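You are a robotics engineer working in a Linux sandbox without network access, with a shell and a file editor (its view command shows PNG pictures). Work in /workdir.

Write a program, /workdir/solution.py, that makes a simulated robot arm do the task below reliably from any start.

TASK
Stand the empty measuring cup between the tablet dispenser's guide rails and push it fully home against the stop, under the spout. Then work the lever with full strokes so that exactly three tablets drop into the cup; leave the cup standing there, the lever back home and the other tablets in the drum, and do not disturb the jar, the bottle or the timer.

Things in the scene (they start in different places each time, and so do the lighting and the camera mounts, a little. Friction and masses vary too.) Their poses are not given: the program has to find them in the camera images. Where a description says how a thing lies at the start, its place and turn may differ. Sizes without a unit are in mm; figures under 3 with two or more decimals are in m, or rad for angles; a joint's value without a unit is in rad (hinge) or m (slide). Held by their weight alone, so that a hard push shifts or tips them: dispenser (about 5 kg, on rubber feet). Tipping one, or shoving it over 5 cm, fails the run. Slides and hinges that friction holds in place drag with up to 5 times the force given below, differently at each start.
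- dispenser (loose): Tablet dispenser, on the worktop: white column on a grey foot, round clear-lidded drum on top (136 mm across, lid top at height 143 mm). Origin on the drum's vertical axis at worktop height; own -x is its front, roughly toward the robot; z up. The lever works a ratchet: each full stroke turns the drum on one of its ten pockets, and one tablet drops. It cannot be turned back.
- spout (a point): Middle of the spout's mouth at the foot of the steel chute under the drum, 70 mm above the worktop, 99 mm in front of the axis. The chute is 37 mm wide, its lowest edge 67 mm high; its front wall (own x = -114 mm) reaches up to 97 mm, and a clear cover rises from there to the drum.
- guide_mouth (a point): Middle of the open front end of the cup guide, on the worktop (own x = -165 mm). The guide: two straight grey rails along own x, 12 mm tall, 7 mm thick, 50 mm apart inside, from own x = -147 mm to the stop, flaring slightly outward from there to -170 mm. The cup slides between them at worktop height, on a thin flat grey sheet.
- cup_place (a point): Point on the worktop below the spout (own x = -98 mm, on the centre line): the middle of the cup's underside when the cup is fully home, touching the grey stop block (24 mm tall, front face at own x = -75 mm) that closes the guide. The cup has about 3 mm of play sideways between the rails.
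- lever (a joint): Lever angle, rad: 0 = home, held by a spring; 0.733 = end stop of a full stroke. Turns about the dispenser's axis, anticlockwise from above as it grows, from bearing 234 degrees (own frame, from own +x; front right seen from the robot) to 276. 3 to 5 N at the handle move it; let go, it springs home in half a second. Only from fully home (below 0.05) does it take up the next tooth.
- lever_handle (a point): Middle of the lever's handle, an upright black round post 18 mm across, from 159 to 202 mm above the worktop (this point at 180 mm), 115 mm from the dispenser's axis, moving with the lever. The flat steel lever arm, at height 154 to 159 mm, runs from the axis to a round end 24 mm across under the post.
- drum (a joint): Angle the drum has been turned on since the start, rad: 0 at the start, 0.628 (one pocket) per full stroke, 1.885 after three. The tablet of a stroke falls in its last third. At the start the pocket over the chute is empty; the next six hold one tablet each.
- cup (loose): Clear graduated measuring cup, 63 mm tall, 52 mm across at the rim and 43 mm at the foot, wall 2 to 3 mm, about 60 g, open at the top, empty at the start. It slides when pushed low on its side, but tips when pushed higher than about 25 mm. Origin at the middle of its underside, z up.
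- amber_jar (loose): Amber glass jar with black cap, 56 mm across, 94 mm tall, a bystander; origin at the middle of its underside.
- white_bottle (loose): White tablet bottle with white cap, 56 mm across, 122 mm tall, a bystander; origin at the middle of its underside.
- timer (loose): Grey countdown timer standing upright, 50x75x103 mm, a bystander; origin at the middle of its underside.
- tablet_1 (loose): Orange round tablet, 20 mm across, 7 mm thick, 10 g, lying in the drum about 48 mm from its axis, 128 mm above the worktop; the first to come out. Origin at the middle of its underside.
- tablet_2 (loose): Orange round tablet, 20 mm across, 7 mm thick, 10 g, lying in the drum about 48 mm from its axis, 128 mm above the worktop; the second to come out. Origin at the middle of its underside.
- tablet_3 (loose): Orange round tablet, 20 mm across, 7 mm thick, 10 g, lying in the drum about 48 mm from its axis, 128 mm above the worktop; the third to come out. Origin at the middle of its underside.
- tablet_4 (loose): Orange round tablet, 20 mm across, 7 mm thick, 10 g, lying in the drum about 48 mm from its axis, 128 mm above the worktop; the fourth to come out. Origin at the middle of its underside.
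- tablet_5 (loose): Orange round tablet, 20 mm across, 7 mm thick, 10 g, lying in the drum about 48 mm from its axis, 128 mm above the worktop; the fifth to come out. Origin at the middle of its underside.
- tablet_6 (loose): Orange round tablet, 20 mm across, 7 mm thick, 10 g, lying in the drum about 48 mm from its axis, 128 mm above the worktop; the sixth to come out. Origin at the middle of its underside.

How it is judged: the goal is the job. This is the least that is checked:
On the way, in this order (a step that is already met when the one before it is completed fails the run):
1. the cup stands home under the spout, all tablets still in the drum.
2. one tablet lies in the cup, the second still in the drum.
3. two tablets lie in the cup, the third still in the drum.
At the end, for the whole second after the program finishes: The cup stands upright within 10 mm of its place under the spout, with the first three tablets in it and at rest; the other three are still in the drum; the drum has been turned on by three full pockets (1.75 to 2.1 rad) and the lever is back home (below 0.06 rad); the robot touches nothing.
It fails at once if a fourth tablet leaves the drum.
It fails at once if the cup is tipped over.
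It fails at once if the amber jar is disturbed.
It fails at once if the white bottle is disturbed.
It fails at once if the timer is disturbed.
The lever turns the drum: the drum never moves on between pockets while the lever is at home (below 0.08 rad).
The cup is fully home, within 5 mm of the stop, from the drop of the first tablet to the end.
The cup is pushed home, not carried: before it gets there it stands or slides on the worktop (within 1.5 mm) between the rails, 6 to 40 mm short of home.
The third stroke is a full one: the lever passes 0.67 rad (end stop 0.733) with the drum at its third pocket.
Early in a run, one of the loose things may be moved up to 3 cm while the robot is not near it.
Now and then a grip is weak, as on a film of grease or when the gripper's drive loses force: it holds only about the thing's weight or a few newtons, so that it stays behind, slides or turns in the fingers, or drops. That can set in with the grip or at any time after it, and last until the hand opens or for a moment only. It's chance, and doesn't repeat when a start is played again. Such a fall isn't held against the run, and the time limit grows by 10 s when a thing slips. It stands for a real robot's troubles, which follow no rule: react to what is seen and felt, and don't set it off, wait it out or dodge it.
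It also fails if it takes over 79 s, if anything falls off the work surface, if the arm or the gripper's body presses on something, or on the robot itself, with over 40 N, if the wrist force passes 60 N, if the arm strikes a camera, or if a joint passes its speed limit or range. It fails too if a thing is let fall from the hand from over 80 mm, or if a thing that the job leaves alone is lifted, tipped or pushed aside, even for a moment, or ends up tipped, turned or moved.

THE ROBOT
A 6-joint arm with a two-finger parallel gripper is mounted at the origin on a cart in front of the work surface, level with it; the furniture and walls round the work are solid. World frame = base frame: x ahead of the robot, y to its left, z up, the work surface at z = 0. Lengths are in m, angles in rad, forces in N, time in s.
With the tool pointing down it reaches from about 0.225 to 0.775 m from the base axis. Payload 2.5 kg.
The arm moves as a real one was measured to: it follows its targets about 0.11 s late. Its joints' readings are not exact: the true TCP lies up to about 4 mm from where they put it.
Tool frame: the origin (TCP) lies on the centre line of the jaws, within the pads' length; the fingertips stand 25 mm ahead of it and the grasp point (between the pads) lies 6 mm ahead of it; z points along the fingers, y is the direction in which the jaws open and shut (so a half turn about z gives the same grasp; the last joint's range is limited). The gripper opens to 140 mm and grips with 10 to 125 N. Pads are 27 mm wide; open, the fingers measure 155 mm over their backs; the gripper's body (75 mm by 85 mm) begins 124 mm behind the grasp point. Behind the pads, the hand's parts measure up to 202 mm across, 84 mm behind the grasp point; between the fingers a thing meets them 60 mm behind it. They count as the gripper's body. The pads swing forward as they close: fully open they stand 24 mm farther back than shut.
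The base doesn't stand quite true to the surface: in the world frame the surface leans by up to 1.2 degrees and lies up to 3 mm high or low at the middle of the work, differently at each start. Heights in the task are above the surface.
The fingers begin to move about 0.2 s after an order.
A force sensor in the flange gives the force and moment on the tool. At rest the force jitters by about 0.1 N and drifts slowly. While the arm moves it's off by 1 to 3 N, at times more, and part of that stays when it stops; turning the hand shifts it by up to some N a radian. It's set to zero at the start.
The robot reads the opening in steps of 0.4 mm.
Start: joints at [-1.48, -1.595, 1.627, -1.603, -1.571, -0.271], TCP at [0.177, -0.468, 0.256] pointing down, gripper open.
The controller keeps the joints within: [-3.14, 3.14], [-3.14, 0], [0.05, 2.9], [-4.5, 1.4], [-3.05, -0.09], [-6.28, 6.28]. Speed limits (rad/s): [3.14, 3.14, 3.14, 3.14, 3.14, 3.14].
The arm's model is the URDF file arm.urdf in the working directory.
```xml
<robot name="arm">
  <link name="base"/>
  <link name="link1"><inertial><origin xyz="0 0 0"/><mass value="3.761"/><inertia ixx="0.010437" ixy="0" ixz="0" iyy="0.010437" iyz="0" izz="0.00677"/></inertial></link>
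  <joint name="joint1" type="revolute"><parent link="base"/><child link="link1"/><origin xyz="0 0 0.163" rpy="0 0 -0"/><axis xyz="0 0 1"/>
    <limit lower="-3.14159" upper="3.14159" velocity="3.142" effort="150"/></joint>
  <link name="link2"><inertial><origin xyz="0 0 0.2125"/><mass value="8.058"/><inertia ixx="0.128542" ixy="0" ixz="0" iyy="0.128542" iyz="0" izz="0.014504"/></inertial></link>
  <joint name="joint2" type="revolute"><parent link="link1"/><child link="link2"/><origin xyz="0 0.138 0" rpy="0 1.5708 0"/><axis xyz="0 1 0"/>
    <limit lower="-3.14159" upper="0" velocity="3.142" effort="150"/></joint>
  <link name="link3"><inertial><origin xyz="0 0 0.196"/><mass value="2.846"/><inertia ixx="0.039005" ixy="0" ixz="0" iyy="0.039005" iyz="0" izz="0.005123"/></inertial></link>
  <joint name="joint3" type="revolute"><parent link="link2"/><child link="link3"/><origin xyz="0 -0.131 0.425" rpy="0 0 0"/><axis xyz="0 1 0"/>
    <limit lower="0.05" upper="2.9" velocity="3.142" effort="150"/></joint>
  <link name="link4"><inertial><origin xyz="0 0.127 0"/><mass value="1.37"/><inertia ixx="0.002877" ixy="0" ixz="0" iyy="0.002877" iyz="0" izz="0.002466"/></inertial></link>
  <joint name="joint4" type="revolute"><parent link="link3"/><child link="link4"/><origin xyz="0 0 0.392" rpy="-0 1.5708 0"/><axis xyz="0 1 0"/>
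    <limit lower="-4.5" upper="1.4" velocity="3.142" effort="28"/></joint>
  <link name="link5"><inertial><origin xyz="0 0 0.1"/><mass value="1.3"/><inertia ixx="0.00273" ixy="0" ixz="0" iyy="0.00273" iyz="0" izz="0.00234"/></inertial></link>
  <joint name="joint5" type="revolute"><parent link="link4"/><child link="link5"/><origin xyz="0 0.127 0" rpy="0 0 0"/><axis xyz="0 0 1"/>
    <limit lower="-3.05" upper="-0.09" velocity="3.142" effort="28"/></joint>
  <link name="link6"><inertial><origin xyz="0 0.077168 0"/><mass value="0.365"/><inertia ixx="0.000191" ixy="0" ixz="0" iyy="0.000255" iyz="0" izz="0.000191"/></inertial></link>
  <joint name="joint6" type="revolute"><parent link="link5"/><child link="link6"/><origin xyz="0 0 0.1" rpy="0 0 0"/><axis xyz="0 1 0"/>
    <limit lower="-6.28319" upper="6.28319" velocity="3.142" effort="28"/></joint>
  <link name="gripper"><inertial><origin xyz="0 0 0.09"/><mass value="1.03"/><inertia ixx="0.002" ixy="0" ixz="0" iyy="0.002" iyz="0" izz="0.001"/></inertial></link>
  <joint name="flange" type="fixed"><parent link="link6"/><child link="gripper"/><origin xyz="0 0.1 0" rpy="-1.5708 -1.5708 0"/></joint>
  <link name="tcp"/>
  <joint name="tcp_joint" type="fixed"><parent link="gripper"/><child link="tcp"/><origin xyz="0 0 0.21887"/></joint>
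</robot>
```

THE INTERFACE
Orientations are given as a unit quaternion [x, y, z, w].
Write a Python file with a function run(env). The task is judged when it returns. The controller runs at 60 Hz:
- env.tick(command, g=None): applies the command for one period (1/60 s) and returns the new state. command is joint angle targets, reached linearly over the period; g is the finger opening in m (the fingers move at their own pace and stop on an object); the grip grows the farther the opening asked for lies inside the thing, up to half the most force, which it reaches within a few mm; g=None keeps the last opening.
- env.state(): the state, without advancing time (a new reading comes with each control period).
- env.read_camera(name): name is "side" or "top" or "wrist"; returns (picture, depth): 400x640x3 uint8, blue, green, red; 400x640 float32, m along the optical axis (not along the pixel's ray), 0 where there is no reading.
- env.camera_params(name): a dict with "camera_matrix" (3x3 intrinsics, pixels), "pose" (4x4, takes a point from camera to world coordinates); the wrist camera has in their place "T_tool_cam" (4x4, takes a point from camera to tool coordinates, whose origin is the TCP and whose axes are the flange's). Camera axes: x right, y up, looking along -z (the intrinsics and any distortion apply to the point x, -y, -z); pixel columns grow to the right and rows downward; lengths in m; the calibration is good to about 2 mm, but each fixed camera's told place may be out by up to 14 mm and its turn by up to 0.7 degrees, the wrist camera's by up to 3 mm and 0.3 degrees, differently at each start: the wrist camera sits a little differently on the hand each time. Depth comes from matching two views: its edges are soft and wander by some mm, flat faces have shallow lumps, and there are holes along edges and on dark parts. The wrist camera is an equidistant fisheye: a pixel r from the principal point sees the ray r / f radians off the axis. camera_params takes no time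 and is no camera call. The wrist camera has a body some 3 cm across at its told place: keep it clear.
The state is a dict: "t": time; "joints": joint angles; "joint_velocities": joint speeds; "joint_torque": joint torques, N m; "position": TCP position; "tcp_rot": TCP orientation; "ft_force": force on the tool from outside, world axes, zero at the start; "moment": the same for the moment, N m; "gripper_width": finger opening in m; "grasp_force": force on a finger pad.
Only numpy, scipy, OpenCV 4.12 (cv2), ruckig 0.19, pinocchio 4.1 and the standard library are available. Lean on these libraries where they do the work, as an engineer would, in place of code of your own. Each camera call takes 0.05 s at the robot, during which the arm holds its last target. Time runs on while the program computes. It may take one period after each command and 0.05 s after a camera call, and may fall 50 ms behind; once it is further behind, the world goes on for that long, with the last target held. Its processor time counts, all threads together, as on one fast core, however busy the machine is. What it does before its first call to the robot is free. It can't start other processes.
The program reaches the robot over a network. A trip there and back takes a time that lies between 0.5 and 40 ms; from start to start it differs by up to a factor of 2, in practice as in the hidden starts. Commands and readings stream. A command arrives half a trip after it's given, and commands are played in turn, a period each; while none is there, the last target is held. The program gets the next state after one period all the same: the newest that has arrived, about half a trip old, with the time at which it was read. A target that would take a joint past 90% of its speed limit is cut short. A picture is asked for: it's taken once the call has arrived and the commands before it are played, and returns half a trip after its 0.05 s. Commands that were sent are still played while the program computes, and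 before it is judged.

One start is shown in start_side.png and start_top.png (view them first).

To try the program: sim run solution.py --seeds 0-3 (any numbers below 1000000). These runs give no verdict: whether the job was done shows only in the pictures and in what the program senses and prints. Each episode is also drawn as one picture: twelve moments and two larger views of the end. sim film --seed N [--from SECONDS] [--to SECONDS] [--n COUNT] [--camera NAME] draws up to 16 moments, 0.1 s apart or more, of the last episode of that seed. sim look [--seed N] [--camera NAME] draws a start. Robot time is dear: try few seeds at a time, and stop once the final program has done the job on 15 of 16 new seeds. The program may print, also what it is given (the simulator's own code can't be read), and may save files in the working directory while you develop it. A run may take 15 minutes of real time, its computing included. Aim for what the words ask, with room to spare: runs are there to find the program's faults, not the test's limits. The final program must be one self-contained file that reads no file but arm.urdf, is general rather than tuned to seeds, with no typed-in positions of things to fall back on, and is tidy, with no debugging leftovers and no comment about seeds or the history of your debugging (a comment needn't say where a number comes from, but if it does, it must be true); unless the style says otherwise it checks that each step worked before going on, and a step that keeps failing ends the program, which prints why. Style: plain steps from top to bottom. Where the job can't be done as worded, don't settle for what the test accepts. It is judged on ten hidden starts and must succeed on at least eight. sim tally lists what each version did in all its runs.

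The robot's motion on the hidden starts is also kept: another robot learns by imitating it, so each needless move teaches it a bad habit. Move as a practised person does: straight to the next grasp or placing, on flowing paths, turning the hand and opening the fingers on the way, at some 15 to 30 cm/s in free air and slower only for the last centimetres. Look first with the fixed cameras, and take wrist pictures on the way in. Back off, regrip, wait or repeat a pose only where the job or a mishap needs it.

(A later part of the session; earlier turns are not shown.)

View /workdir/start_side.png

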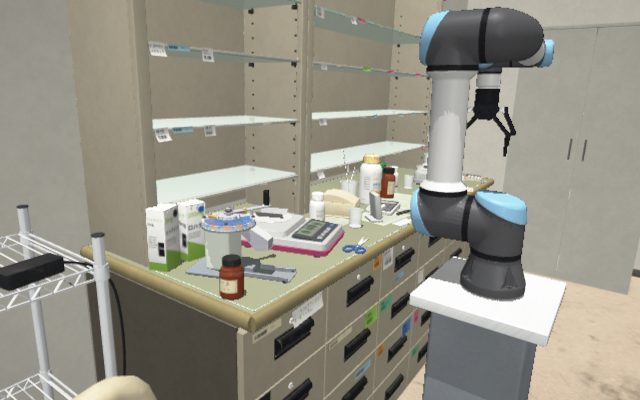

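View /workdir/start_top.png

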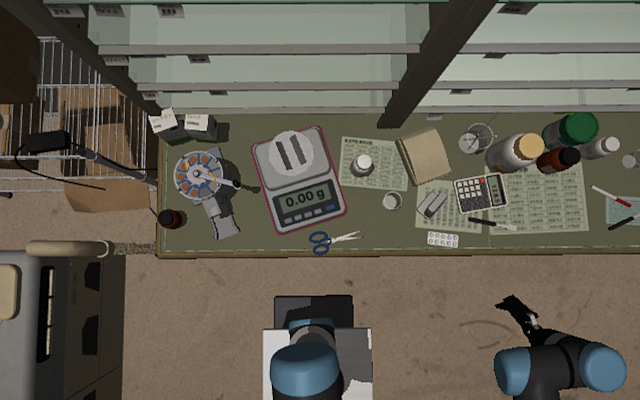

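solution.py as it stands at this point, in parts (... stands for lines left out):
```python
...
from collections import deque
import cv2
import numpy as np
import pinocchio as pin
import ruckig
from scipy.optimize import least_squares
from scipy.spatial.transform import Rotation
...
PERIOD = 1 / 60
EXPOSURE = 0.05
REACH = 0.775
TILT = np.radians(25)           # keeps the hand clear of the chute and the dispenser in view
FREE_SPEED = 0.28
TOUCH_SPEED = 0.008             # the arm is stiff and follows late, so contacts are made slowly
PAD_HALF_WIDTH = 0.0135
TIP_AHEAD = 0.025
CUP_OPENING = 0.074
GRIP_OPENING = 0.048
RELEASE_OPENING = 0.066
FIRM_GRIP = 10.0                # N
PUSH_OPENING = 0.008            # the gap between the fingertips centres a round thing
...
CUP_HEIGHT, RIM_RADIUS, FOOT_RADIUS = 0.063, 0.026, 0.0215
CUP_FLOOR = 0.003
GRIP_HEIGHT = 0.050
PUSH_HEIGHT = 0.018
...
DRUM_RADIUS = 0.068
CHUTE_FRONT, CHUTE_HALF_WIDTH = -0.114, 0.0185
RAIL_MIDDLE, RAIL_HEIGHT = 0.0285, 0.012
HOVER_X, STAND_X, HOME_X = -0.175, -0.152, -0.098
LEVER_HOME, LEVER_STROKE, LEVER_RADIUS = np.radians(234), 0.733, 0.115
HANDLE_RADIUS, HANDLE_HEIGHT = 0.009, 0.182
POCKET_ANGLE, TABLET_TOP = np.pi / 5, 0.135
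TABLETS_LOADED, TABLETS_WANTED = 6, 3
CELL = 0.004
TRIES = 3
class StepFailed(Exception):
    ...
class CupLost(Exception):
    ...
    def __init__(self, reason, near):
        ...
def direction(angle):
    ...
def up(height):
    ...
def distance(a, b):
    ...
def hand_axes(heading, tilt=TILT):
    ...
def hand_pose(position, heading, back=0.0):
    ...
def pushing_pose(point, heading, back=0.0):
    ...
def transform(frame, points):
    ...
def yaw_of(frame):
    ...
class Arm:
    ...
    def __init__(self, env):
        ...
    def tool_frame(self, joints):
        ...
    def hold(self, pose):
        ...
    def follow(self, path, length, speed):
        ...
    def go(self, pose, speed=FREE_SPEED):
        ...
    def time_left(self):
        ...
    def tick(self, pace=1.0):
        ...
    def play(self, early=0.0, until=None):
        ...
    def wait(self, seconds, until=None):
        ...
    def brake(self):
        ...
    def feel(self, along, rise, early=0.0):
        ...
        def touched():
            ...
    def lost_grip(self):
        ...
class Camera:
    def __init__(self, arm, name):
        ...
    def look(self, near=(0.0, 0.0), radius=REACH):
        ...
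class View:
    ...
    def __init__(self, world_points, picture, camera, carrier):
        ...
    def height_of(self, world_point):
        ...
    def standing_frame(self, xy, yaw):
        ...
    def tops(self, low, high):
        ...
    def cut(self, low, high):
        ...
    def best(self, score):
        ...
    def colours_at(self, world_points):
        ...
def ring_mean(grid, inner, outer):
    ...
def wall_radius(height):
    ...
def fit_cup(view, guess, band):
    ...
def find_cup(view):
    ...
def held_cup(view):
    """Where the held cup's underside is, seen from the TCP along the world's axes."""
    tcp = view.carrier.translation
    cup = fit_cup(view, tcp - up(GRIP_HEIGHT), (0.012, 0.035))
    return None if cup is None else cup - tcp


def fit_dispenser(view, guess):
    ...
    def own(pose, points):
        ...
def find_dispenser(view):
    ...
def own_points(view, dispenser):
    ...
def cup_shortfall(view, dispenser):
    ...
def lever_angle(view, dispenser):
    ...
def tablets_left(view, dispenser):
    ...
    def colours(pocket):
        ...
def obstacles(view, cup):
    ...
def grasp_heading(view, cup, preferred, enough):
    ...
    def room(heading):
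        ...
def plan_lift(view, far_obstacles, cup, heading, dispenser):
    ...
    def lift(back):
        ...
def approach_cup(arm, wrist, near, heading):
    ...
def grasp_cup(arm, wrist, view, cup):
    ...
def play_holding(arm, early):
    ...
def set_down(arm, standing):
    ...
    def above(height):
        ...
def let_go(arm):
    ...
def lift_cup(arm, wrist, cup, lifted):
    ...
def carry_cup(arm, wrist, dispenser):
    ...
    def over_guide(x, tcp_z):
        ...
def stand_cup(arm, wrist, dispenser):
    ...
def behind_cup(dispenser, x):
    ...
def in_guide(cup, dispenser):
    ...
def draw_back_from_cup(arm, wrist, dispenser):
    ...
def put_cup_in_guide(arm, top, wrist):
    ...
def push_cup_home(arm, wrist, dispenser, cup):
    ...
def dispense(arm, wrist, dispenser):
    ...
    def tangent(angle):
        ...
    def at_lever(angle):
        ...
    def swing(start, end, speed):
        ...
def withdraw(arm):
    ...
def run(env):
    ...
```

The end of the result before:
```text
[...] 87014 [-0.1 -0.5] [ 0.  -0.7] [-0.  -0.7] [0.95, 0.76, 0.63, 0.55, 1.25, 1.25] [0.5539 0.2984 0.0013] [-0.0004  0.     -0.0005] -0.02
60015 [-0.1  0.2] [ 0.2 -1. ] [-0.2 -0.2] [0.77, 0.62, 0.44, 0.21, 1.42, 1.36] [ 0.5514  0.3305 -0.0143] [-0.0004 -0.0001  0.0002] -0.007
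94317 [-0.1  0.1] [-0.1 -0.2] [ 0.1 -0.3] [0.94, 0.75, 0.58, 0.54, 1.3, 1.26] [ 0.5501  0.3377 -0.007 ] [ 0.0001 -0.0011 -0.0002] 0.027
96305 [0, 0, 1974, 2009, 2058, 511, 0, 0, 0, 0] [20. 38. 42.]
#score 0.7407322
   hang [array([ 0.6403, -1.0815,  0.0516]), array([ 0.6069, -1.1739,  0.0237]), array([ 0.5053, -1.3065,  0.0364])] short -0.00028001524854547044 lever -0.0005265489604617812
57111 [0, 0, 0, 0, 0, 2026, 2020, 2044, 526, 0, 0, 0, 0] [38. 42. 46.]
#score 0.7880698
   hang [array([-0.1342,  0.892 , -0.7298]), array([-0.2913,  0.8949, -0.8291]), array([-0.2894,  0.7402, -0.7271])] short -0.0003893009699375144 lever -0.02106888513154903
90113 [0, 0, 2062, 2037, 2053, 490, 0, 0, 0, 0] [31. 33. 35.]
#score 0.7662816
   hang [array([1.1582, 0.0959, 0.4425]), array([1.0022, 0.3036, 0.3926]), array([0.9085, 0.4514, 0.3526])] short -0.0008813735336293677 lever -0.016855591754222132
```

```bash
cd /workdir; cp solution.py dev/sol_dbg.py; python3 - <<'E'
import re
s=open('solution.py').read()
s=re.sub(r"print\('#touch', (.*)\)\n",r"\1\n",s)
s=re.sub(r"^ *print\('#.*\n","",s,flags=re.M)
open('solution.py','w').write(s)
E
cat -n solution.py; awk 'length>120' solution.py
```

```text
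     1	"""Stand the measuring cup in the dispenser's guide, push it home and dispense three tablets.
     2	
     3	Lengths are in m. A hand pose is [x, y, z, heading, tilt]: the TCP in the world, the compass
     4	direction the fingers lean towards, and their lean from straight down. The jaws stay level.
     5	"""
     6	from collections import deque
     7	
     8	import cv2
     9	import numpy as np
    10	import pinocchio as pin
    11	import ruckig
    12	from scipy.optimize import least_squares
    13	from scipy.spatial.transform import Rotation
    14	
    15	cv2.setNumThreads(1)
    16	
    17	# Robot
    18	PERIOD = 1 / 60
    19	EXPOSURE = 0.05
    20	REACH = 0.775
    21	TILT = np.radians(25)           # keeps the hand clear of the chute and the dispenser in view
    22	FREE_SPEED = 0.28
    23	TOUCH_SPEED = 0.008             # the arm is stiff and follows late, so contacts are made slowly
    24	PAD_HALF_WIDTH = 0.0135
    25	TIP_AHEAD = 0.025
    26	CUP_OPENING = 0.074
    27	GRIP_OPENING = 0.048
    28	RELEASE_OPENING = 0.066
    29	FIRM_GRIP = 10.0                # N
    30	PUSH_OPENING = 0.008            # the gap between the fingertips centres a round thing
    31	
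    32	# Cup
    33	CUP_HEIGHT, RIM_RADIUS, FOOT_RADIUS = 0.063, 0.026, 0.0215
    34	CUP_FLOOR = 0.003
    35	GRIP_HEIGHT = 0.050
    36	PUSH_HEIGHT = 0.018
    37	
    38	# Dispenser, in its own frame
    39	DRUM_RADIUS = 0.068
    40	CHUTE_FRONT, CHUTE_HALF_WIDTH = -0.114, 0.0185
    41	RAIL_MIDDLE, RAIL_HEIGHT = 0.0285, 0.012
    42	HOVER_X, STAND_X, HOME_X = -0.175, -0.152, -0.098
    43	LEVER_HOME, LEVER_STROKE, LEVER_RADIUS = np.radians(234), 0.733, 0.115
    44	HANDLE_RADIUS, HANDLE_HEIGHT = 0.009, 0.182
    45	POCKET_ANGLE, TABLET_TOP = np.pi / 5, 0.135
    46	TABLETS_LOADED, TABLETS_WANTED = 6, 3
    47	
    48	CELL = 0.004
    49	TRIES = 3
    50	
    51	
    52	class StepFailed(Exception):
    53	    """A step did not work and cannot be put right."""
    54	
    55	
    56	class CupLost(Exception):
    57	    """The cup is not where it should be. `near` is where to look for it."""
    58	
    59	    def __init__(self, reason, near):
    60	        super().__init__(reason)
    61	        self.near = near
    62	
    63	
    64	def direction(angle):
    65	    return np.array([np.cos(angle), np.sin(angle), 0.0])
    66	
    67	
    68	def up(height):
    69	    return np.array([0.0, 0.0, height])
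    70	
    71	
    72	def distance(a, b):
    73	    """Distance as seen from above."""
    74	    return np.hypot(a[..., 0] - b[0], a[..., 1] - b[1])
    75	
    76	
    77	def hand_axes(heading, tilt=TILT):
    78	    return Rotation.from_euler("ZYX", [heading, -tilt, np.pi]).as_matrix()
    79	
    80	
    81	def hand_pose(position, heading, back=0.0):
    82	    """The pose with the TCP at `position`, or drawn `back` from there along the fingers."""
    83	    return np.r_[position - back * hand_axes(heading)[:, 2], heading, TILT]
    84	
    85	
    86	def pushing_pose(point, heading, back=0.0):
    87	    """The pose that puts the fingertips' leading edge at `point`."""
    88	    return hand_pose(point - hand_axes(heading) @ [PAD_HALF_WIDTH, 0, TIP_AHEAD], heading, back)
    89	
    90	
    91	def transform(frame, points):
    92	    return points @ frame.rotation.T + frame.translation
    93	
    94	
    95	def yaw_of(frame):
    96	    return np.arctan2(frame.rotation[1, 0], frame.rotation[0, 0])
    97	
    98	
    99	# ---------------------------------------------------------------- motion
   100	
   101	class Arm:
   102	    """Streams hand poses. Moves that overlap in time add up, which rounds the corners."""
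   103	
   104	    def __init__(self, env):
   105	        self.model = pin.buildModelFromUrdf("arm.urdf")
   106	        self.data = self.model.createData()
   107	        self.tcp = self.model.getFrameId("tcp")
   108	        self.env = env
   109	        self.state = env.state()
   110	        self.joints = np.array(self.state["joints"])
   111	        self.forces = deque([self.state["ft_force"]], maxlen=24)
   112	        self.opening = None
   113	        self.clock = 0.0
   114	        start = self.tool_frame(self.joints)
   115	        self.hold(np.r_[start.translation, yaw_of(start), 0.0])
   116	
   117	    def tool_frame(self, joints):
   118	        pin.framesForwardKinematics(self.model, self.data, joints)
   119	        return self.data.oMf[self.tcp].copy()
   120	
   121	    def hold(self, pose):
   122	        self.moves = []
   123	        self.origin = self.goal = self.pose = pose
   124	
   125	    def follow(self, path, length, speed):
   126	        """Start a move along path(s), s from 0 to 1, on top of those under way."""
   127	        job = ruckig.InputParameter(1)
   128	        job.current_position, job.target_position = [0.0], [1.0]
   129	        job.max_velocity, job.max_acceleration, job.max_jerk = (
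   130	            [limit / max(length, 1e-4)] for limit in (speed, 0.8, 6.0))
   131	        timing = ruckig.Trajectory(1)
   132	        ruckig.Ruckig(1).calculate(job, timing)
   133	        first = path(0.0)
   134	        self.moves.append((self.clock, timing, lambda s: path(s) - first))
   135	        self.goal = self.goal + path(1.0) - first
   136	
   137	    def go(self, pose, speed=FREE_SPEED):
   138	        """Start a straight move from the last goal to `pose`."""
   139	        step = pose - self.goal
   140	        length = max(np.linalg.norm(step[:3]), 0.2 * np.abs(step[3:]).max())
   141	        self.follow(lambda s: s * step, length, speed)
   142	
   143	    def time_left(self):
   144	        return max((t + timing.duration - self.clock for t, timing, _ in self.moves), default=0.0)
   145	
   146	    def tick(self, pace=1.0):
   147	        self.clock += pace * PERIOD
   148	        self.pose = self.origin
   149	        for move in list(self.moves):
   150	            t, timing, path = move
   151	            if self.clock - t < timing.duration:
   152	                self.pose = self.pose + path(timing.at_time(self.clock - t)[0][0])
   153	            else:
   154	                self.pose, self.origin = self.pose + path(1.0), self.origin + path(1.0)
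   155	                self.moves.remove(move)
   156	        wanted = pin.SE3(hand_axes(*self.pose[3:]), self.pose[:3])
   157	        for _ in range(3):
   158	            error = pin.log6(self.tool_frame(self.joints).actInv(wanted)).vector
   159	            jacobian = pin.computeFrameJacobian(self.model, self.data, self.joints, self.tcp)
   160	            self.joints = self.joints + np.linalg.solve(jacobian, error)
   161	        self.state = self.env.tick(self.joints, self.opening)
   162	        self.forces.append(self.state["ft_force"])
   163	
   164	    def play(self, early=0.0, until=None):
   165	        """Play the moves to `early` s before their end. True if `until()` cut them short."""
   166	        while self.time_left() > early:
   167	            self.tick()
   168	            if until and until():
   169	                return True
   170	        return False
   171	
   172	    def wait(self, seconds, until=None):
   173	        for _ in range(round(seconds / PERIOD)):
   174	            self.tick()
   175	            if until and until():
   176	                return True
   177	        return False
   178	
   179	    def brake(self):
   180	        for pace in np.linspace(1, 0, 15):
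   181	            self.tick(pace)
   182	        self.hold(self.pose)
   183	
   184	    def feel(self, along, rise, early=0.0):
   185	        """Play the moves, but stop where the force against `along` suddenly rises by `rise` N."""
   186	        def touched():
   187	            against = -np.array(self.forces) @ along
   188	            return against[-2:].mean() - np.median(against) > rise
   189	
   190	        if not (self.play(early, touched) or (early == 0 and self.wait(0.15, touched))):
   191	            return False
   192	        self.hold(np.r_[self.state["position"], self.pose[3:]])
   193	        return True
   194	
   195	    def lost_grip(self):
   196	        return self.state["gripper_width"] < GRIP_OPENING + 0.001 and self.state["grasp_force"] < 0.05
   197	
   198	
   199	# ---------------------------------------------------------------- seeing
   200	
   201	class Camera:
   202	    def __init__(self, arm, name):
   203	        self.arm, self.name = arm, name
   204	        params = arm.env.camera_params(name)
   205	        self.matrix = k = np.array(params["camera_matrix"])
   206	        self.mount = pin.SE3(np.array(params["T_tool_cam" if name == "wrist" else "pose"]))
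   207	        row, column = np.mgrid[:400, :640]
   208	        x, y = (column - k[0, 2]) / k[0, 0], (k[1, 2] - row) / k[1, 1]
   209	        if name == "wrist":
   210	            angle = np.hypot(x, y) + 1e-9
   211	            x, y = x * np.tan(angle) / angle, y * np.tan(angle) / angle
   212	        self.rays = (np.dstack([x, y, -np.ones_like(x)]) @ self.mount.rotation.T).astype(np.float32)
   213	
   214	    def look(self, near=(0.0, 0.0), radius=REACH):
   215	        """Take a picture and keep what lies within `radius` of the world point `near`."""
   216	        arm = self.arm
   217	        before = arm.state
   218	        picture, depth = arm.env.read_camera(self.name)
   219	        after = arm.env.state()
   220	        points = self.rays * depth[..., None] + self.mount.translation.astype(np.float32)
   221	        valid = depth > 0
   222	        carrier = pin.SE3.Identity()
   223	        if self.name == "wrist":
   224	            share = np.clip(1 - EXPOSURE / (after["t"] - before["t"]), 0, 1)
   225	            carrier = arm.tool_frame((1 - share) * before["joints"] + share * after["joints"])
   226	            x, y, z = np.abs(points[..., 0]), np.abs(points[..., 1]), points[..., 2]
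   227	            # The hand's own pixels: all behind the pads, and up to the tips those as black as that.
   228	            hand = valid & (x < 0.045) & (y < 0.11) & (z < TIP_AHEAD + 0.005)
   229	            grey = cv2.cvtColor(picture, cv2.COLOR_BGR2GRAY)
   230	            hand &= (z < -0.04) | (grey < np.median(grey[hand & (z < -0.04)]) + 38)
   231	            valid &= cv2.dilate(hand.astype(np.uint8), np.ones((9, 9), np.uint8)) == 0
   232	        world = cv2.transform(points, carrier.homogeneous[:3])
   233	        valid &= distance(world, near) < radius
   234	        valid &= (world[..., 2] > -0.04) & (world[..., 2] < 0.25)
   235	        return View(world[valid].astype(float), picture, self, carrier)
   236	
   237	
   238	class View:
   239	    """One picture. Its points are in the worktop's frame: z is the height above the worktop."""
   240	
   241	    def __init__(self, world_points, picture, camera, carrier):
   242	        self.picture, self.camera, self.carrier = picture, camera, carrier
   243	        low = world_points[world_points[:, 2] < 0.025][::5]
   244	        if len(low) < 200:
   245	            raise StepFailed("the worktop is not in view")
   246	        terms = np.c_[low[:, :2], np.ones(len(low))]
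   247	        plane = np.array([0, 0, np.median(low[:, 2])])
   248	        for tolerance in (0.012, 0.006, 0.003, 0.002):
   249	            flat = np.abs(terms @ plane - low[:, 2]) < tolerance
   250	            plane = np.linalg.lstsq(terms[flat], low[flat, 2], rcond=None)[0]
   251	        lean = Rotation.from_rotvec([plane[1], -plane[0], 0]).as_matrix()
   252	        self.worktop = pin.SE3(lean, up(plane[2]))
   253	        self.points = transform(self.worktop.inverse(), world_points)
   254	
   255	        self.corner = self.points[:, :2].min(axis=0)
   256	        self.cells = np.rint((self.points[:, :2] - self.corner) / CELL).astype(int)
   257	        self.heights = np.full(self.cells.max(axis=0) + 1, np.nan, np.float32)
   258	        np.fmax.at(self.heights, tuple(self.cells.T), self.points[:, 2].astype(np.float32))
   259	
   260	    def height_of(self, world_point):
   261	        return self.worktop.actInv(world_point)[2]
   262	
   263	    def standing_frame(self, xy, yaw):
   264	        return self.worktop * pin.SE3(pin.rpy.rpyToMatrix(0, 0, yaw), np.r_[xy, 0])
   265	
   266	    def tops(self, low, high):
   267	        """Map of the cells whose highest point lies between two heights."""
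   268	        return ((self.heights > low) & (self.heights < high)).astype(np.float32)
   269	
   270	    def cut(self, low, high):
   271	        """Map of the cells with any point between two heights."""
   272	        grid = np.zeros_like(self.heights)
   273	        grid[tuple(self.cells[(self.points[:, 2] > low) & (self.points[:, 2] < high)].T)] = 1
   274	        return grid
   275	
   276	    def best(self, score):
   277	        cell = np.unravel_index(score.argmax(), score.shape)
   278	        return self.corner + CELL * np.array(cell), score[cell]
   279	
   280	    def colours_at(self, world_points):
   281	        """Hue, saturation and value of the wrist picture where it shows these points."""
   282	        rays = transform((self.carrier * self.camera.mount).inverse(), world_points) * [1, -1, -1]
   283	        pixels, _ = cv2.fisheye.projectPoints(rays[None], np.zeros(3), np.zeros(3), self.camera.matrix, np.zeros(4))
   284	        colours = cv2.remap(self.picture, pixels.astype(np.float32), None, cv2.INTER_LINEAR)
   285	        return cv2.cvtColor(colours, cv2.COLOR_BGR2HSV)[0].T.astype(float)
   286	
   287	
   288	def ring_mean(grid, inner, outer):
   289	    """Mean of `grid` over the ring between two radii, round every cell."""
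   290	    n = int(outer / CELL)
   291	    radius = CELL * np.hypot(*np.mgrid[-n:n + 1, -n:n + 1])
   292	    ring = ((radius >= inner) & (radius <= outer)).astype(np.float32)
   293	    return cv2.filter2D(grid, -1, ring / ring.sum(), borderType=cv2.BORDER_CONSTANT)
   294	
   295	
   296	def wall_radius(height):
   297	    return FOOT_RADIUS + (RIM_RADIUS - FOOT_RADIUS) * height / CUP_HEIGHT
   298	
   299	
   300	def fit_cup(view, guess, band):
   301	    """World position of the cup's underside near `guess`, from its floor and a band of its wall."""
   302	    guess = view.worktop.actInv(guess)
   303	    p = view.points
   304	    p = p[(distance(p, guess) < 0.036) & (np.abs(p[:, 2] - guess[2] - 0.02) < 0.055)]
   305	    floor = p[distance(p, guess) < 0.012, 2]
   306	    if len(floor) < 10:
   307	        return None
   308	    base = np.median(floor) - CUP_FLOOR
   309	    wall = p[(p[:, 2] > base + band[0]) & (p[:, 2] < base + band[1])]
   310	    if len(wall) < 20:
   311	        return None
   312	    taper = wall_radius(wall[:, 2] - base)
   313	    fit = least_squares(lambda g: distance(wall, g) - taper + g[2], np.r_[guess[:2], 0.002],
   314	                        loss="cauchy", f_scale=0.002, max_nfev=15)
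   315	    return view.worktop.act(np.r_[fit.x[:2], base])
   316	
   317	
   318	def find_cup(view):
   319	    """World position of the underside of a hollow ring of the cup's size, whatever it stands on."""
< truncated lines 320-433 >
...---------------------------------------------- planning
   434	
   435	def obstacles(view, cup):
   436	    """World x and y, and height above the worktop, of everything that stands up but the cup."""
   437	    raised = view.tops(0.02, 1)
   438	    cells = np.argwhere(raised * cv2.blur(raised, (3, 3)) > 0.6)      # drops stray points along edges
   439	    points = np.c_[view.corner + CELL * cells, view.heights[tuple(cells.T)]]
   440	    points[:, :2] = transform(view.worktop, points)[:, :2]
   441	    return points[distance(points, cup) > RIM_RADIUS + 0.016]
   442	
   443	
   444	def grasp_heading(view, cup, preferred, enough):
   445	    """The heading nearest the preferred one that leaves `enough` room round the open hand."""
   446	    tops = obstacles(view, cup)
   447	    tops = tops[distance(tops, cup) < 0.13]
   448	    points = np.vstack([tops * [1, 1, share] for share in (1, 0.65, 0.3)])
   449	    points -= [cup[0], cup[1], view.height_of(cup) + GRIP_HEIGHT]
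   450	    half = CUP_OPENING / 2
   451	    # Pads, links and body: half thickness, half width and front face in the tool's frame.
   452	    boxes = [(0.014, half + 0.009, TIP_AHEAD), (0.02, half + 0.032, -0.045), (0.043, 0.07, -0.115)]
   453	
   454	    def room(heading):
   455	        x, y, z = (points @ hand_axes(heading)).T
   456	        return min(np.linalg.norm(np.maximum([np.abs(x) - thick, np.abs(y) - wide, z - front], 0), axis=0)
   457	                   .min(initial=enough) for thick, wide, front in boxes)
   458	
   459	    headings = np.r_[preferred, np.radians(np.arange(-80, 61, 7))]
   460	    heading = max(headings, key=lambda h: room(h) - 0.005 * abs(h - preferred))
   461	    return heading, room(heading)
   462	
   463	
   464	def plan_lift(view, far_obstacles, cup, heading, dispenser):
   465	    """The world point to lift the cup to, from where it can go straight and level to the guide.
   466	
   467	    Drawing it back a little on the way up can save a climb over a tall neighbour.
   468	    """
   469	    points = np.vstack([obstacles(view, cup), far_obstacles[distance(far_obstacles, cup) > 0.15]])
   470	    end = dispenser.act(np.array([HOVER_X, 0, 0]))
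   471	
   472	    def lift(back):
   473	        start = cup - back * direction(heading)
   474	        way = (end - start)[:2]
   475	        share = (points - start)[:, :2] @ way / (way @ way)
   476	        aside = np.hypot(*((points - start)[:, :2] - share[:, None] * way).T)
   477	        tallest = points[(share > 0) & (share < 1) & (aside < RIM_RADIUS + 0.022), 2].max(initial=0.03)
   478	        return start + up(max(tallest - view.height_of(cup), 0) + 0.025)
   479	
   480	    return min(map(lift, (0, 0.015, 0.03, 0.045)), key=lambda p: p[2] + 0.5 * distance(p, cup))
   481	
   482	
   483	# ---------------------------------------------------------------- steps
   484	
   485	def approach_cup(arm, wrist, near, heading):
   486	    """Bring the open hand over the place `near` and find the cup on the way in."""
   487	    arm.opening = CUP_OPENING
   488	    arm.go(hand_pose(near + up(GRIP_HEIGHT), heading, back=0.13))
   489	    arm.play(early=0.25)
   490	    view = wrist.look(near, 0.18)
   491	    return view, find_cup(view)
   492	
   493	
   494	def grasp_cup(arm, wrist, view, cup):
   495	    """Come down round the cup and grip it. A last look just above it shows if anything was moved."""
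   496	    heading, _ = grasp_heading(view, cup, arm.goal[3], enough=0.012)
   497	    arm.go(hand_pose(cup + up(GRIP_HEIGHT), heading, back=0.12))
   498	    arm.play(early=0.35)
   499	    arm.go(hand_pose(cup + up(GRIP_HEIGHT), heading, back=0.06), 0.15)
   500	    arm.play(early=0.15)
   501	
   502	    view = wrist.look(cup, 0.18)
   503	    cup = find_cup(view)
   504	    heading, room = grasp_heading(view, cup, heading, enough=0.008)
   505	    if room < 0.002:
   506	        raise StepFailed("there is no room for the fingers round the cup")
   507	    above = hand_pose(cup + up(GRIP_HEIGHT), heading, back=0.06)
   508	    if distance(above, arm.goal) > 0.005 or heading != arm.goal[3]:
   509	        arm.go(above)
   510	        arm.play(early=0.1)
   511	    arm.go(hand_pose(cup + up(GRIP_HEIGHT), heading), 0.12)
   512	    if arm.feel(hand_axes(heading)[:, 2], 10, early=0.12):
   513	        raise CupLost("a finger met something on the way down", cup)
   514	
   515	    for _ in range(TRIES):
   516	        for opening in np.linspace(CUP_OPENING, GRIP_OPENING, 20):
   517	            arm.opening = opening
   518	            arm.tick()
   519	        if arm.wait(0.5, until=lambda: arm.state["grasp_force"] > FIRM_GRIP):
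   520	            return view, cup
   521	        if arm.lost_grip():
   522	            raise CupLost("the fingers closed on nothing", cup)
   523	        print("The grip is weak: taking it again.")
   524	        arm.opening = CUP_OPENING
   525	        arm.wait(0.3)
   526	    raise StepFailed("the grip on the cup stays weak")
   527	
   528	
   529	def play_holding(arm, early):
   530	    """Play the moves while the cup stays in the fingers."""
   531	    if arm.play(early, until=arm.lost_grip):
   532	        below = arm.state["position"] * [1, 1, 0]
   533	        arm.opening = CUP_OPENING
   534	        arm.brake()
   535	        # Looking from a little higher and farther back keeps the fingers out of the way.
   536	        raise CupLost("the cup slipped out of the fingers", below + up(0.02) - 0.03 * direction(arm.goal[3]))
   537	
   538	
   539	def set_down(arm, standing):
   540	    """Lower the held cup by feel towards the hand pose `standing`. Returns how far above it it stopped."""
   541	    def above(height):
   542	        return standing + np.r_[up(height), 0, 0]
   543	
   544	    arm.go(above(min(RAIL_HEIGHT + 0.004, arm.goal[2] - standing[2])), 0.12)
   545	    play_holding(arm, 0.15)
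   546	    arm.go(above(0.003), 0.025)
   547	    if not arm.feel(up(-1), 4, early=0.1):
   548	        arm.go(above(-0.003), TOUCH_SPEED)
   549	        arm.feel(up(-1), 2.5)
   550	    return arm.goal[2] - standing[2]
   551	
   552	
   553	def let_go(arm):
   554	    arm.opening = RELEASE_OPENING
   555	    arm.wait(0.25)
   556	
   557	
   558	def lift_cup(arm, wrist, cup, lifted):
   559	    """Start the cup upwards, and put it back if it is seen to slide in the fingers."""
   560	    heading = arm.goal[3]
   561	    arm.go(hand_pose(lifted + up(GRIP_HEIGHT), heading), 0.2)
   562	    play_holding(arm, 0.3)
   563	    hang = held_cup(wrist.look(cup, 0.15))
   564	    if hang is not None and hang[2] > -GRIP_HEIGHT - 0.008:
   565	        return
   566	    play_holding(arm, 0)
   567	    if hang is None:
   568	        raise CupLost("the cup stayed behind", cup)
   569	    set_down(arm, hand_pose(cup - hang, heading))
   570	    let_go(arm)
   571	    raise CupLost("the cup slid in the fingers", cup)
   572	
   573	
   574	def carry_cup(arm, wrist, dispenser):
   575	    """Take the cup to the guide and start it downwards. Returns the dispenser as seen on the way."""
   576	    def over_guide(x, tcp_z):
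   577	        return hand_pose(np.r_[dispenser.act(np.array([x, 0, 0]))[:2], tcp_z], yaw_of(dispenser))
   578	
   579	    arm.go(over_guide(HOVER_X, arm.goal[2]))
   580	    play_holding(arm, 0.38)
   581	    dispenser = find_dispenser(wrist.look(dispenser.act(np.array([-0.07, 0, 0])), 0.19))
   582	    arm.go(over_guide(STAND_X - 0.01, arm.goal[2]))
   583	    play_holding(arm, 0.3)
   584	    arm.go(over_guide(STAND_X - 0.005, dispenser.translation[2] + 0.04 + GRIP_HEIGHT), 0.12)
   585	    play_holding(arm, 0.2)
   586	    return dispenser
   587	
   588	
   589	def stand_cup(arm, wrist, dispenser):
   590	    """Set the cup down between the rails, measuring cup and rails in the same picture."""
   591	    for _ in range(TRIES):
   592	        view = wrist.look(dispenser.act(np.array([-0.09, 0, 0])), 0.16)
   593	        dispenser, hang = fit_dispenser(view, dispenser), held_cup(view)
   594	        place = dispenser.act(np.array([STAND_X, 0, 0]))
   595	        if hang is None:
   596	            raise CupLost("the cup is not to be seen in the fingers", place)
   597	        if set_down(arm, hand_pose(place - hang, yaw_of(dispenser))) < RAIL_HEIGHT / 2:
   598	            let_go(arm)
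   599	            return dispenser
   600	        print("The cup came down on a rail: lifting it to look again.")
   601	        arm.go(arm.goal + np.r_[up(0.035), 0, 0], 0.1)
   602	        play_holding(arm, 0)
   603	    raise StepFailed("the cup will not go down between the rails")
   604	
   605	
   606	def behind_cup(dispenser, x):
   607	    """The pose in which the fingertips touch the cup low down while it is at `x` in the guide."""
   608	    return pushing_pose(dispenser.act(np.array([x - wall_radius(PUSH_HEIGHT), 0, PUSH_HEIGHT])), yaw_of(dispenser))
   609	
   610	
   611	def in_guide(cup, dispenser):
   612	    x, y, z = dispenser.actInv(cup)
   613	    return -0.17 < x < HOME_X and abs(y) < 0.006 and abs(z) < 0.005
   614	
   615	
   616	def draw_back_from_cup(arm, wrist, dispenser):
   617	    """Slide the fingers off the cup to just behind it, and see that it stands in the guide."""
   618	    arm.go(behind_cup(dispenser, STAND_X - 0.008) + np.r_[up(0.008), 0, 0], 0.15)
   619	    arm.play(early=0.12)
   620	    place = dispenser.act(np.array([STAND_X, 0, 0]))
   621	    cup = fit_cup(wrist.look(place, 0.15), place, (0.012, 0.035))
   622	    if cup is None or not in_guide(cup, dispenser):
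   623	        raise CupLost("the cup does not stand between the rails", place)
   624	    return cup
   625	
   626	
   627	def put_cup_in_guide(arm, top, wrist):
   628	    """Returns the dispenser's frame and the cup's position, standing in the guide."""
   629	    overview = top.look()
   630	    near, dispenser = find_cup(overview), find_dispenser(overview)
   631	    far_obstacles = obstacles(overview, near)
   632	    heading, _ = grasp_heading(overview, near, np.arctan2(near[1], near[0]) / 2, enough=0.022)
   633	    for _ in range(TRIES + 1):
   634	        view, cup = approach_cup(arm, wrist, near, heading)
   635	        if distance(cup, dispenser.translation) < 0.2:
   636	            dispenser = find_dispenser(view)
   637	            if in_guide(cup, dispenser):
   638	                return dispenser, cup
   639	        try:
   640	            view, cup = grasp_cup(arm, wrist, view, cup)
   641	            if distance(cup, dispenser.translation) > 0.35:       # from here the arm does not hide it
   642	                dispenser = find_dispenser(top.look(dispenser.translation, 0.2))
   643	            lift_cup(arm, wrist, cup, plan_lift(view, far_obstacles, cup, arm.goal[3], dispenser))
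   644	            dispenser = carry_cup(arm, wrist, dispenser)
   645	            dispenser = stand_cup(arm, wrist, dispenser)
   646	            return dispenser, draw_back_from_cup(arm, wrist, dispenser)
   647	        except CupLost as lost:
   648	            print(f"Looking for the cup again: {lost}.")
   649	            near, heading = lost.near, arm.goal[3]
   650	    raise StepFailed("the cup keeps getting away")
   651	
   652	
   653	def push_cup_home(arm, wrist, dispenser, cup):
   654	    """Push the cup to the stop with the fingertips, and check it while drawing back."""
   655	    forward, x = direction(yaw_of(dispenser)), dispenser.actInv(cup)[0]
   656	    arm.opening = PUSH_OPENING
   657	    for _ in range(TRIES):
   658	        arm.go(behind_cup(dispenser, x - 0.008), 0.15)
   659	        arm.wait(0.6, until=lambda: arm.state["gripper_width"] < 0.03)
   660	        arm.play(early=0.1)
   661	        arm.go(behind_cup(dispenser, HOME_X - 0.004), 0.06)
   662	        if not arm.feel(forward, 5, early=0.12):
   663	            arm.go(behind_cup(dispenser, HOME_X + 0.01), TOUCH_SPEED)
   664	            arm.feel(forward, 2.5)
   665	        arm.go(hand_pose(arm.goal[:3], arm.goal[3], back=0.09))
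   666	        arm.play(early=0.3)
   667	        shortfall = cup_shortfall(wrist.look(dispenser.act(np.array([HOME_X, 0, 0])), 0.15), dispenser)
   668	        if shortfall < 0.003:
   669	            return
   670	        print("The cup is not home yet: pushing again.")
   671	        x = HOME_X - shortfall
   672	    raise StepFailed("the cup will not go home")
   673	
   674	
   675	def dispense(arm, wrist, dispenser):
   676	    """Push the lever to its end stop and lead it home, until enough tablets have left the drum."""
   677	    def tangent(angle):
   678	        return yaw_of(dispenser) + LEVER_HOME + angle - 1.5 * np.pi
   679	
   680	    def at_lever(angle):
   681	        handle = dispenser.act(LEVER_RADIUS * direction(LEVER_HOME + angle) + up(HANDLE_HEIGHT))
   682	        gap = np.sqrt(HANDLE_RADIUS ** 2 - (PUSH_OPENING / 2) ** 2)
   683	        return pushing_pose(handle - gap * direction(tangent(angle)), tangent(angle))
   684	
   685	    def swing(start, end, speed):
   686	        arm.follow(lambda s: at_lever(start + s * (end - start)), abs(end - start) * LEVER_RADIUS, speed)
   687	
   688	    start, slow_from = -0.15, LEVER_STROKE - 0.015
   689	    forward = direction(tangent(LEVER_STROKE))
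   690	    arm.go(at_lever(start))
   691	    arm.play(early=0.2)
   692	    for stroke in range(1, TABLETS_WANTED + TRIES):
   693	        swing(start, slow_from, 0.1)
   694	        arm.play(early=0.1)
   695	        swing(slow_from, LEVER_STROKE + 0.12, TOUCH_SPEED)
   696	        if not arm.feel(forward, 3):
   697	            raise StepFailed("the lever's end stop was not felt")
   698	        stop = LEVER_STROKE + (arm.goal - at_lever(LEVER_STROKE))[:3] @ forward / LEVER_RADIUS
   699	        start, slow_from = -0.06, stop - 0.025
   700	        swing(stop, start, 0.15)
   701	        arm.play()
   702	        view = wrist.look(dispenser.translation, 0.17)
   703	        if lever_angle(view, dispenser) > 0.05:
   704	            raise StepFailed("the lever does not return home")
   705	        if min(stroke, TABLETS_LOADED - tablets_left(view, dispenser)) >= TABLETS_WANTED:
   706	            return
   707	    raise StepFailed("the strokes do not bring out the tablets")
   708	
   709	
   710	def withdraw(arm):
   711	    arm.go(hand_pose(arm.goal[:3], arm.goal[3], back=0.06), 0.15)
   712	    arm.play()
   713	    arm.wait(0.2)
   714	
   715	
   716	def run(env):
   717	    arm = Arm(env)
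   718	    top, wrist = Camera(arm, "top"), Camera(arm, "wrist")
   719	    try:
   720	        dispenser, cup = put_cup_in_guide(arm, top, wrist)
   721	        push_cup_home(arm, wrist, dispenser, cup)
   722	        dispense(arm, wrist, dispenser)
   723	        withdraw(arm)
   724	        print("Done: the cup is home and three tablets have left the drum.")
   725	    except StepFailed as reason:
   726	        arm.brake()
   727	        print(f"Stopped: {reason}.")
```

```bash
cd /workdir; python3 - <<'E'
s=open('solution.py').read()
def rep(a,b):
    global s
    assert s.count(a)==1,(a,s.count(a)); s=s.replace(a,b)
rep("heading != arm.goal[3]:","abs(heading - arm.goal[3]) > 0.01:")
rep("def pushing_pose(point, heading, back=0.0):","def pushing_pose(point, heading):")
rep("TIP_AHEAD], heading, back)","TIP_AHEAD], heading)")
rep("        self.opening = None\n","        self.pad_forces = deque([0.0], maxlen=4)\n        self.opening = None\n")
rep('''        self.forces.append(self.state["ft_force"])
''','''        self.forces.append(self.state["ft_force"])
        self.pad_forces.append(self.state["grasp_force"])
''')
rep('''self.state["gripper_width"] < GRIP_OPENING + 0.001 and self.state["grasp_force"] < 0.05''',"max(self.pad_forces) < 0.05")
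rep('''seen from the TCP along the world's axes."""''','''from the TCP along the world's axes. If unseen: as it was gripped."""''')
rep("return None if cup is None else cup - tcp","return -up(GRIP_HEIGHT) if cup is None else cup - tcp")
rep('''    if hang is not None and hang[2] > -GRIP_HEIGHT - 0.008:
        return
    play_holding(arm, 0)
    if hang is None:
        raise CupLost("the cup stayed behind", cup)
    set_down(arm, hand_pose(cup - hang, heading))
    let_go(arm)
    raise CupLost("the cup slid in the fingers", cup)
''','''    if hang[2] < -GRIP_HEIGHT - 0.008:
        play_holding(arm, 0)
        set_down(arm, hand_pose(cup - hang, heading))
        let_go(arm)
        raise CupLost("the cup slid in the fingers", cup)
''')
rep('''        if hang is None:
            raise CupLost("the cup is not to be seen in the fingers", place)
''','')
rep("CELL = 0.004\n","CELL = 0.004                    # side of a cell in the height maps\n")
rep("EXPOSURE = 0.05\n","EXPOSURE = 0.05                 # s from the taking of a picture to its return\n")
rep('''"""One picture. Its points are in the worktop's frame: z is the height above the worktop."""''','''"""One picture. Its points are in the worktop's frame: z is the height above the worktop.

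    `carrier` is what the camera was mounted on at that moment: the tool's frame, or the world's.
    """''')
rep('''            share = np.clip(''','''            # The arm may be moving: its pose in the picture lies between the readings before and after.
            share = np.clip(''')
rep('''    start, slow_from = -0.15''','''    # The first stroke finds the end stop; the later ones slow down only just before it.
    start, slow_from = -0.15''')
open('solution.py','w').write(s)
E
sed -n 322,440p solution.py; awk 'length>120' solution.py; sim run solution.py --seeds 100-103
```

```text


def find_cup(view):
    """World position of the underside of a hollow ring of the cup's size, whatever it stands on."""
    found = []
    for base in np.arange(0, 0.07, 0.015):
        raised = view.tops(base + 0.015, 1)
        centre, score = view.best(ring_mean(view.tops(base + 0.015, base + 0.075), 0.019, 0.027)
                                  - ring_mean(raised, 0, 0.012) - ring_mean(raised, 0.034, 0.042))
        found.append((score - base, *centre, base))
    score, *guess = max(found)
    cup = fit_cup(view, view.worktop.act(np.array(guess)), (0.02, 0.06)) if score > 0.3 else None
    if cup is None:
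        raise StepFailed("the cup is not to be seen standing")
    return cup


def held_cup(view):
    """Where the held cup's underside is, from the TCP along the world's axes. If unseen: as it was gripped."""
    tcp = view.carrier.translation
    cup = fit_cup(view, tcp - up(GRIP_HEIGHT), (0.012, 0.035))
    return -up(GRIP_HEIGHT) if cup is None else cup - tcp


def fit_dispenser(view, guess):
    """The dispenser's frame near `guess`, from its drum, chute, rails and handle (lever at home)."""
    def own(pose, points):
        return (points[:, :2] - pose[:2]) @ np.c_[direction(pose[2]), direction(pose[2] + np.pi / 2)][:2]

    guess = view.worktop.inverse() * guess
    pose = np.r_[guess.translation[:2], yaw_of(guess)]
    p = view.points[(distance(view.points, pose) < 0.16) & (view.points[:, 2] > 0.6 * RAIL_HEIGHT)]
    p = p[::max(1, len(p) // 12000)]
    z = p[:, 2]
    handle = LEVER_RADIUS * direction(LEVER_HOME)
    for slack in (0.010, 0.005):
        xy = own(pose, p)
        x, y = xy.T
        on_chute = (np.abs(y) < CHUTE_HALF_WIDTH + slack) & (x > CHUTE_FRONT - slack) & (x < -0.075)
        parts = [  # which points lie on each part, and how far they are from where it should be
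            ((z > 0.126) & (z < 0.139) & (np.abs(np.hypot(x, y) - DRUM_RADIUS) < slack),
             lambda q: np.hypot(*q.T) - DRUM_RADIUS),
            (on_chute & (z > 0.070) & (z < 0.094) & (x < CHUTE_FRONT + slack),
             lambda q: q[:, 0] - CHUTE_FRONT),
            (on_chute & (z > 0.094) & (z < 0.126),
             lambda q: np.full(len(q), np.percentile(q[:, 1], [5, 95]).mean())),
            ((z < 1.3 * RAIL_HEIGHT) & (np.abs(np.abs(y) - RAIL_MIDDLE) < slack) & (x > -0.147) & (x < -0.08),
             lambda q: np.abs(q[:, 1]) - RAIL_MIDDLE),
            ((z > 0.166) & (z < 0.196) & (distance(xy, handle) < HANDLE_RADIUS + slack),
             lambda q: distance(q, handle) - HANDLE_RADIUS)]
        parts = [(p[on][np.linspace(0, on.sum() - 1, 100).astype(int)], miss) for on, miss in parts if on.sum() > 15]
        if len(parts) < 2:
            raise StepFailed("too little of the dispenser is in view")
        pose = least_squares(lambda g: np.concatenate([miss(own(g, q)) for q, miss in parts]), pose,
                             loss="soft_l1", f_scale=0.002, x_scale=[1, 1, 10], max_nfev=10).x
    return view.standing_frame(pose[:2], pose[2])


def find_dispenser(view):
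    """The dispenser's frame: its drum is a disc of known size, and chute and lever tell its turn."""
    lid, side = view.tops(0.125, 0.18), view.cut(0.126, 0.137)
    centre, score = view.best(ring_mean(side, DRUM_RADIUS - CELL, DRUM_RADIUS + CELL / 2)
                              + ring_mean(lid, 0.04, DRUM_RADIUS)
                              - 2 * ring_mean(lid, DRUM_RADIUS + CELL, DRUM_RADIUS + 0.02))
    if score < 0.1:
        raise StepFailed("the dispenser is not to be seen")
    reach = distance(view.points, centre)
    x, y, z = (view.points[(reach > DRUM_RADIUS + 0.008) & (reach < -CHUTE_FRONT)][::3] - np.r_[centre, 0]).T
    bearing = np.arctan2(y, x)
    votes = np.r_[bearing[(z > 0.09) & (z < 0.128)] - np.pi, bearing[z > 0.145] - LEVER_HOME]
    yaws = np.radians(np.arange(-70, 71, 2))
    support = np.exp((np.cos(votes - yaws[:, None]) - 1) / 0.15 ** 2).sum(axis=1)
    return fit_dispenser(view, view.standing_frame(centre, yaws[support.argmax()]))


def own_points(view, dispenser):
    return transform(dispenser.inverse() * view.worktop, view.points).T


def cup_shortfall(view, dispenser):
    """How far the cup is short of home, from how far its rim sticks out under the chute."""
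    x, y, z = own_points(view, dispenser)
    ahead = (np.abs(y) < 0.008) & (x > -0.17) & (x < CHUTE_FRONT + 0.006)
    rim = x[ahead & (z > 0.045) & (z < CUP_HEIGHT)]
    chute = x[ahead & (z > 0.072) & (z < 0.094) & (x > CHUTE_FRONT - 0.006)]
    if min(len(rim), len(chute)) < 10:
        raise StepFailed("the cup is not to be seen under the spout")
    return (HOME_X - RIM_RADIUS - np.percentile(rim, 30)) - (CHUTE_FRONT - np.median(chute))


def lever_angle(view, dispenser):
    x, y, z = own_points(view, dispenser)
    bar = (np.abs(np.hypot(x, y) - 0.087) < 0.012) & (z > 0.152) & (z < 0.165) & (y < 0)
    if bar.sum() < 20:
        raise StepFailed("the lever is not to be seen")
    return np.median(np.arctan2(y[bar], x[bar])) + 2 * np.pi - LEVER_HOME


def tablets_left(view, dispenser):
    """The number of the last pocket before the chute that shows a tablet."""
    def colours(pocket):
        offset, radius = np.mgrid[-0.35:0.35:24j, 0.040:0.064:24j].reshape(2, -1)
        bearing = np.pi - POCKET_ANGLE * (pocket + offset)
        spots = np.c_[radius * np.cos(bearing), radius * np.sin(bearing), np.full_like(radius, TABLET_TOP)]
        return view.colours_at(transform(dispenser, spots))

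    # A yellow pawl half hides the fourth pocket: the first pocket's tablet tells the hue to look for.
    hue, saturation, _ = colours(1)
    orange = (hue < 22) & (saturation > 50)
    if orange.mean() < 0.15:
        raise StepFailed("no tablet is to be seen in the drum")
    tablet_hue = np.median(hue[orange])
    shares = [np.mean((np.abs(hue - tablet_hue) < 3) & (saturation > 50))
              for hue, saturation, _ in map(colours, range(1, TABLETS_LOADED + 1))]
    return 1 + np.flatnonzero(np.array(shares) > 0.04).max()


# ---------------------------------------------------------------- planning

seed 100: ran (24.27 s, 0.13 s of it while the program computed)
  peaks (forces smoothed over 0.04 s; joint_speed as a share of its limit): {'wrist_N': 11.73, 'joint_speed': 0.57}
  printed:
    Done: the cup is home and three tablets have left the drum.
seed 101: ran (23.56 s, 0.12 s of it while the program computed)
  peaks (forces smoothed over 0.04 s; joint_speed as a share of its limit): {'wrist_N': 10.09, 'joint_speed': 0.55}
  printed:
    Done: the cup is home and three tablets have left the drum.
seed 102: ran (22.68 s, 0.08 s of it while the program computed)
  peaks (forces smoothed over 0.04 s; joint_speed as a share of its limit): {'wrist_N': 10.75, 'joint_speed': 0.57}
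  printed:
    Done: the cup is home and three tablets have left the drum.
seed 103: ran (24.39 s, 0.07 s of it while the program computed)
  peaks (forces smoothed over 0.04 s; joint_speed as a share of its limit): {'wrist_N': 10.55, 'joint_speed': 0.56}
  printed:
    Done: the cup is home and three tablets have left the drum.
seed 100 drawn, picture: /workdir/pics/film_31_100.png
seed 101 drawn, picture: /workdir/pics/film_31_101.png
seed 102 drawn, picture: /workdir/pics/film_31_102.png
seed 103 drawn, picture: /workdir/pics/film_31_103.png
4 run
```

View /workdir/pics/film_31_100.png

```bash
cd /workdir; sim run solution.py --seeds 104-109 | grep -v drawn; sim film --seed 100 --from 23.5 --to 24.2 --n 1 --camera side
```

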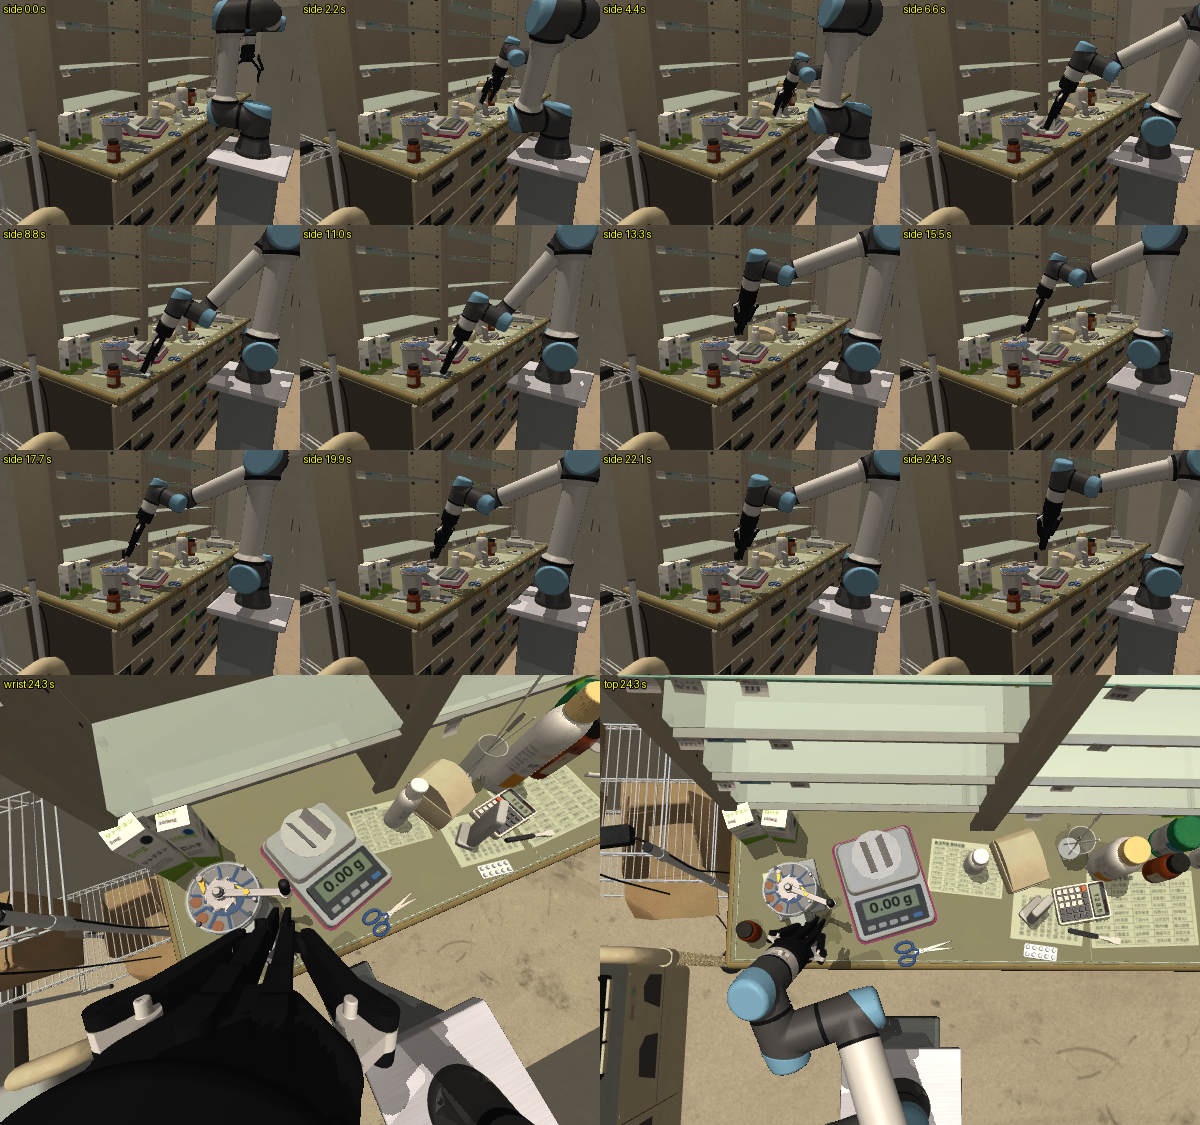

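```text
seed 104: ran (24.02 s, 0.07 s of it while the program computed)
  peaks (forces smoothed over 0.04 s; joint_speed as a share of its limit): {'wrist_N': 10.77, 'joint_speed': 0.55}
  printed:
    Done: the cup is home and three tablets have left the drum.
seed 105: ran (27.19 s, 0.1 s of it while the program computed)
  peaks (forces smoothed over 0.04 s; joint_speed as a share of its limit): {'wrist_N': 11.23, 'joint_speed': 0.54}
  printed:
    Looking for the cup again: the cup slipped out of the fingers.
    Done: the cup is home and three tablets have left the drum.
seed 106: ran (25.26 s, 0.07 s of it while the program computed)
  peaks (forces smoothed over 0.04 s; joint_speed as a share of its limit): {'wrist_N': 9.88, 'joint_speed': 0.54}
  printed:
    Done: the cup is home and three tablets have left the drum.
seed 107: ran (23.17 s, 0.07 s of it while the program computed)
  peaks (forces smoothed over 0.04 s; joint_speed as a share of its limit): {'wrist_N': 9.95, 'joint_speed': 0.55}
  printed:
    Done: the cup is home and three tablets have left the drum.
seed 108: ran (24.09 s, 0.07 s of it while the program computed)
  peaks (forces smoothed over 0.04 s; joint_speed as a share of its limit): {'wrist_N': 11.4, 'joint_speed': 0.56}
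  printed:
    Done: the cup is home and three tablets have left the drum.
seed 109: ran (23.55 s, 0.09 s of it while the program computed)
  peaks (forces smoothed over 0.04 s; joint_speed as a share of its limit): {'wrist_N': 11.14, 'joint_speed': 0.58}
  printed:
    Done: the cup is home and three tablets have left the drum.
6 run
picture: /workdir/pics/part_4_100.png
```

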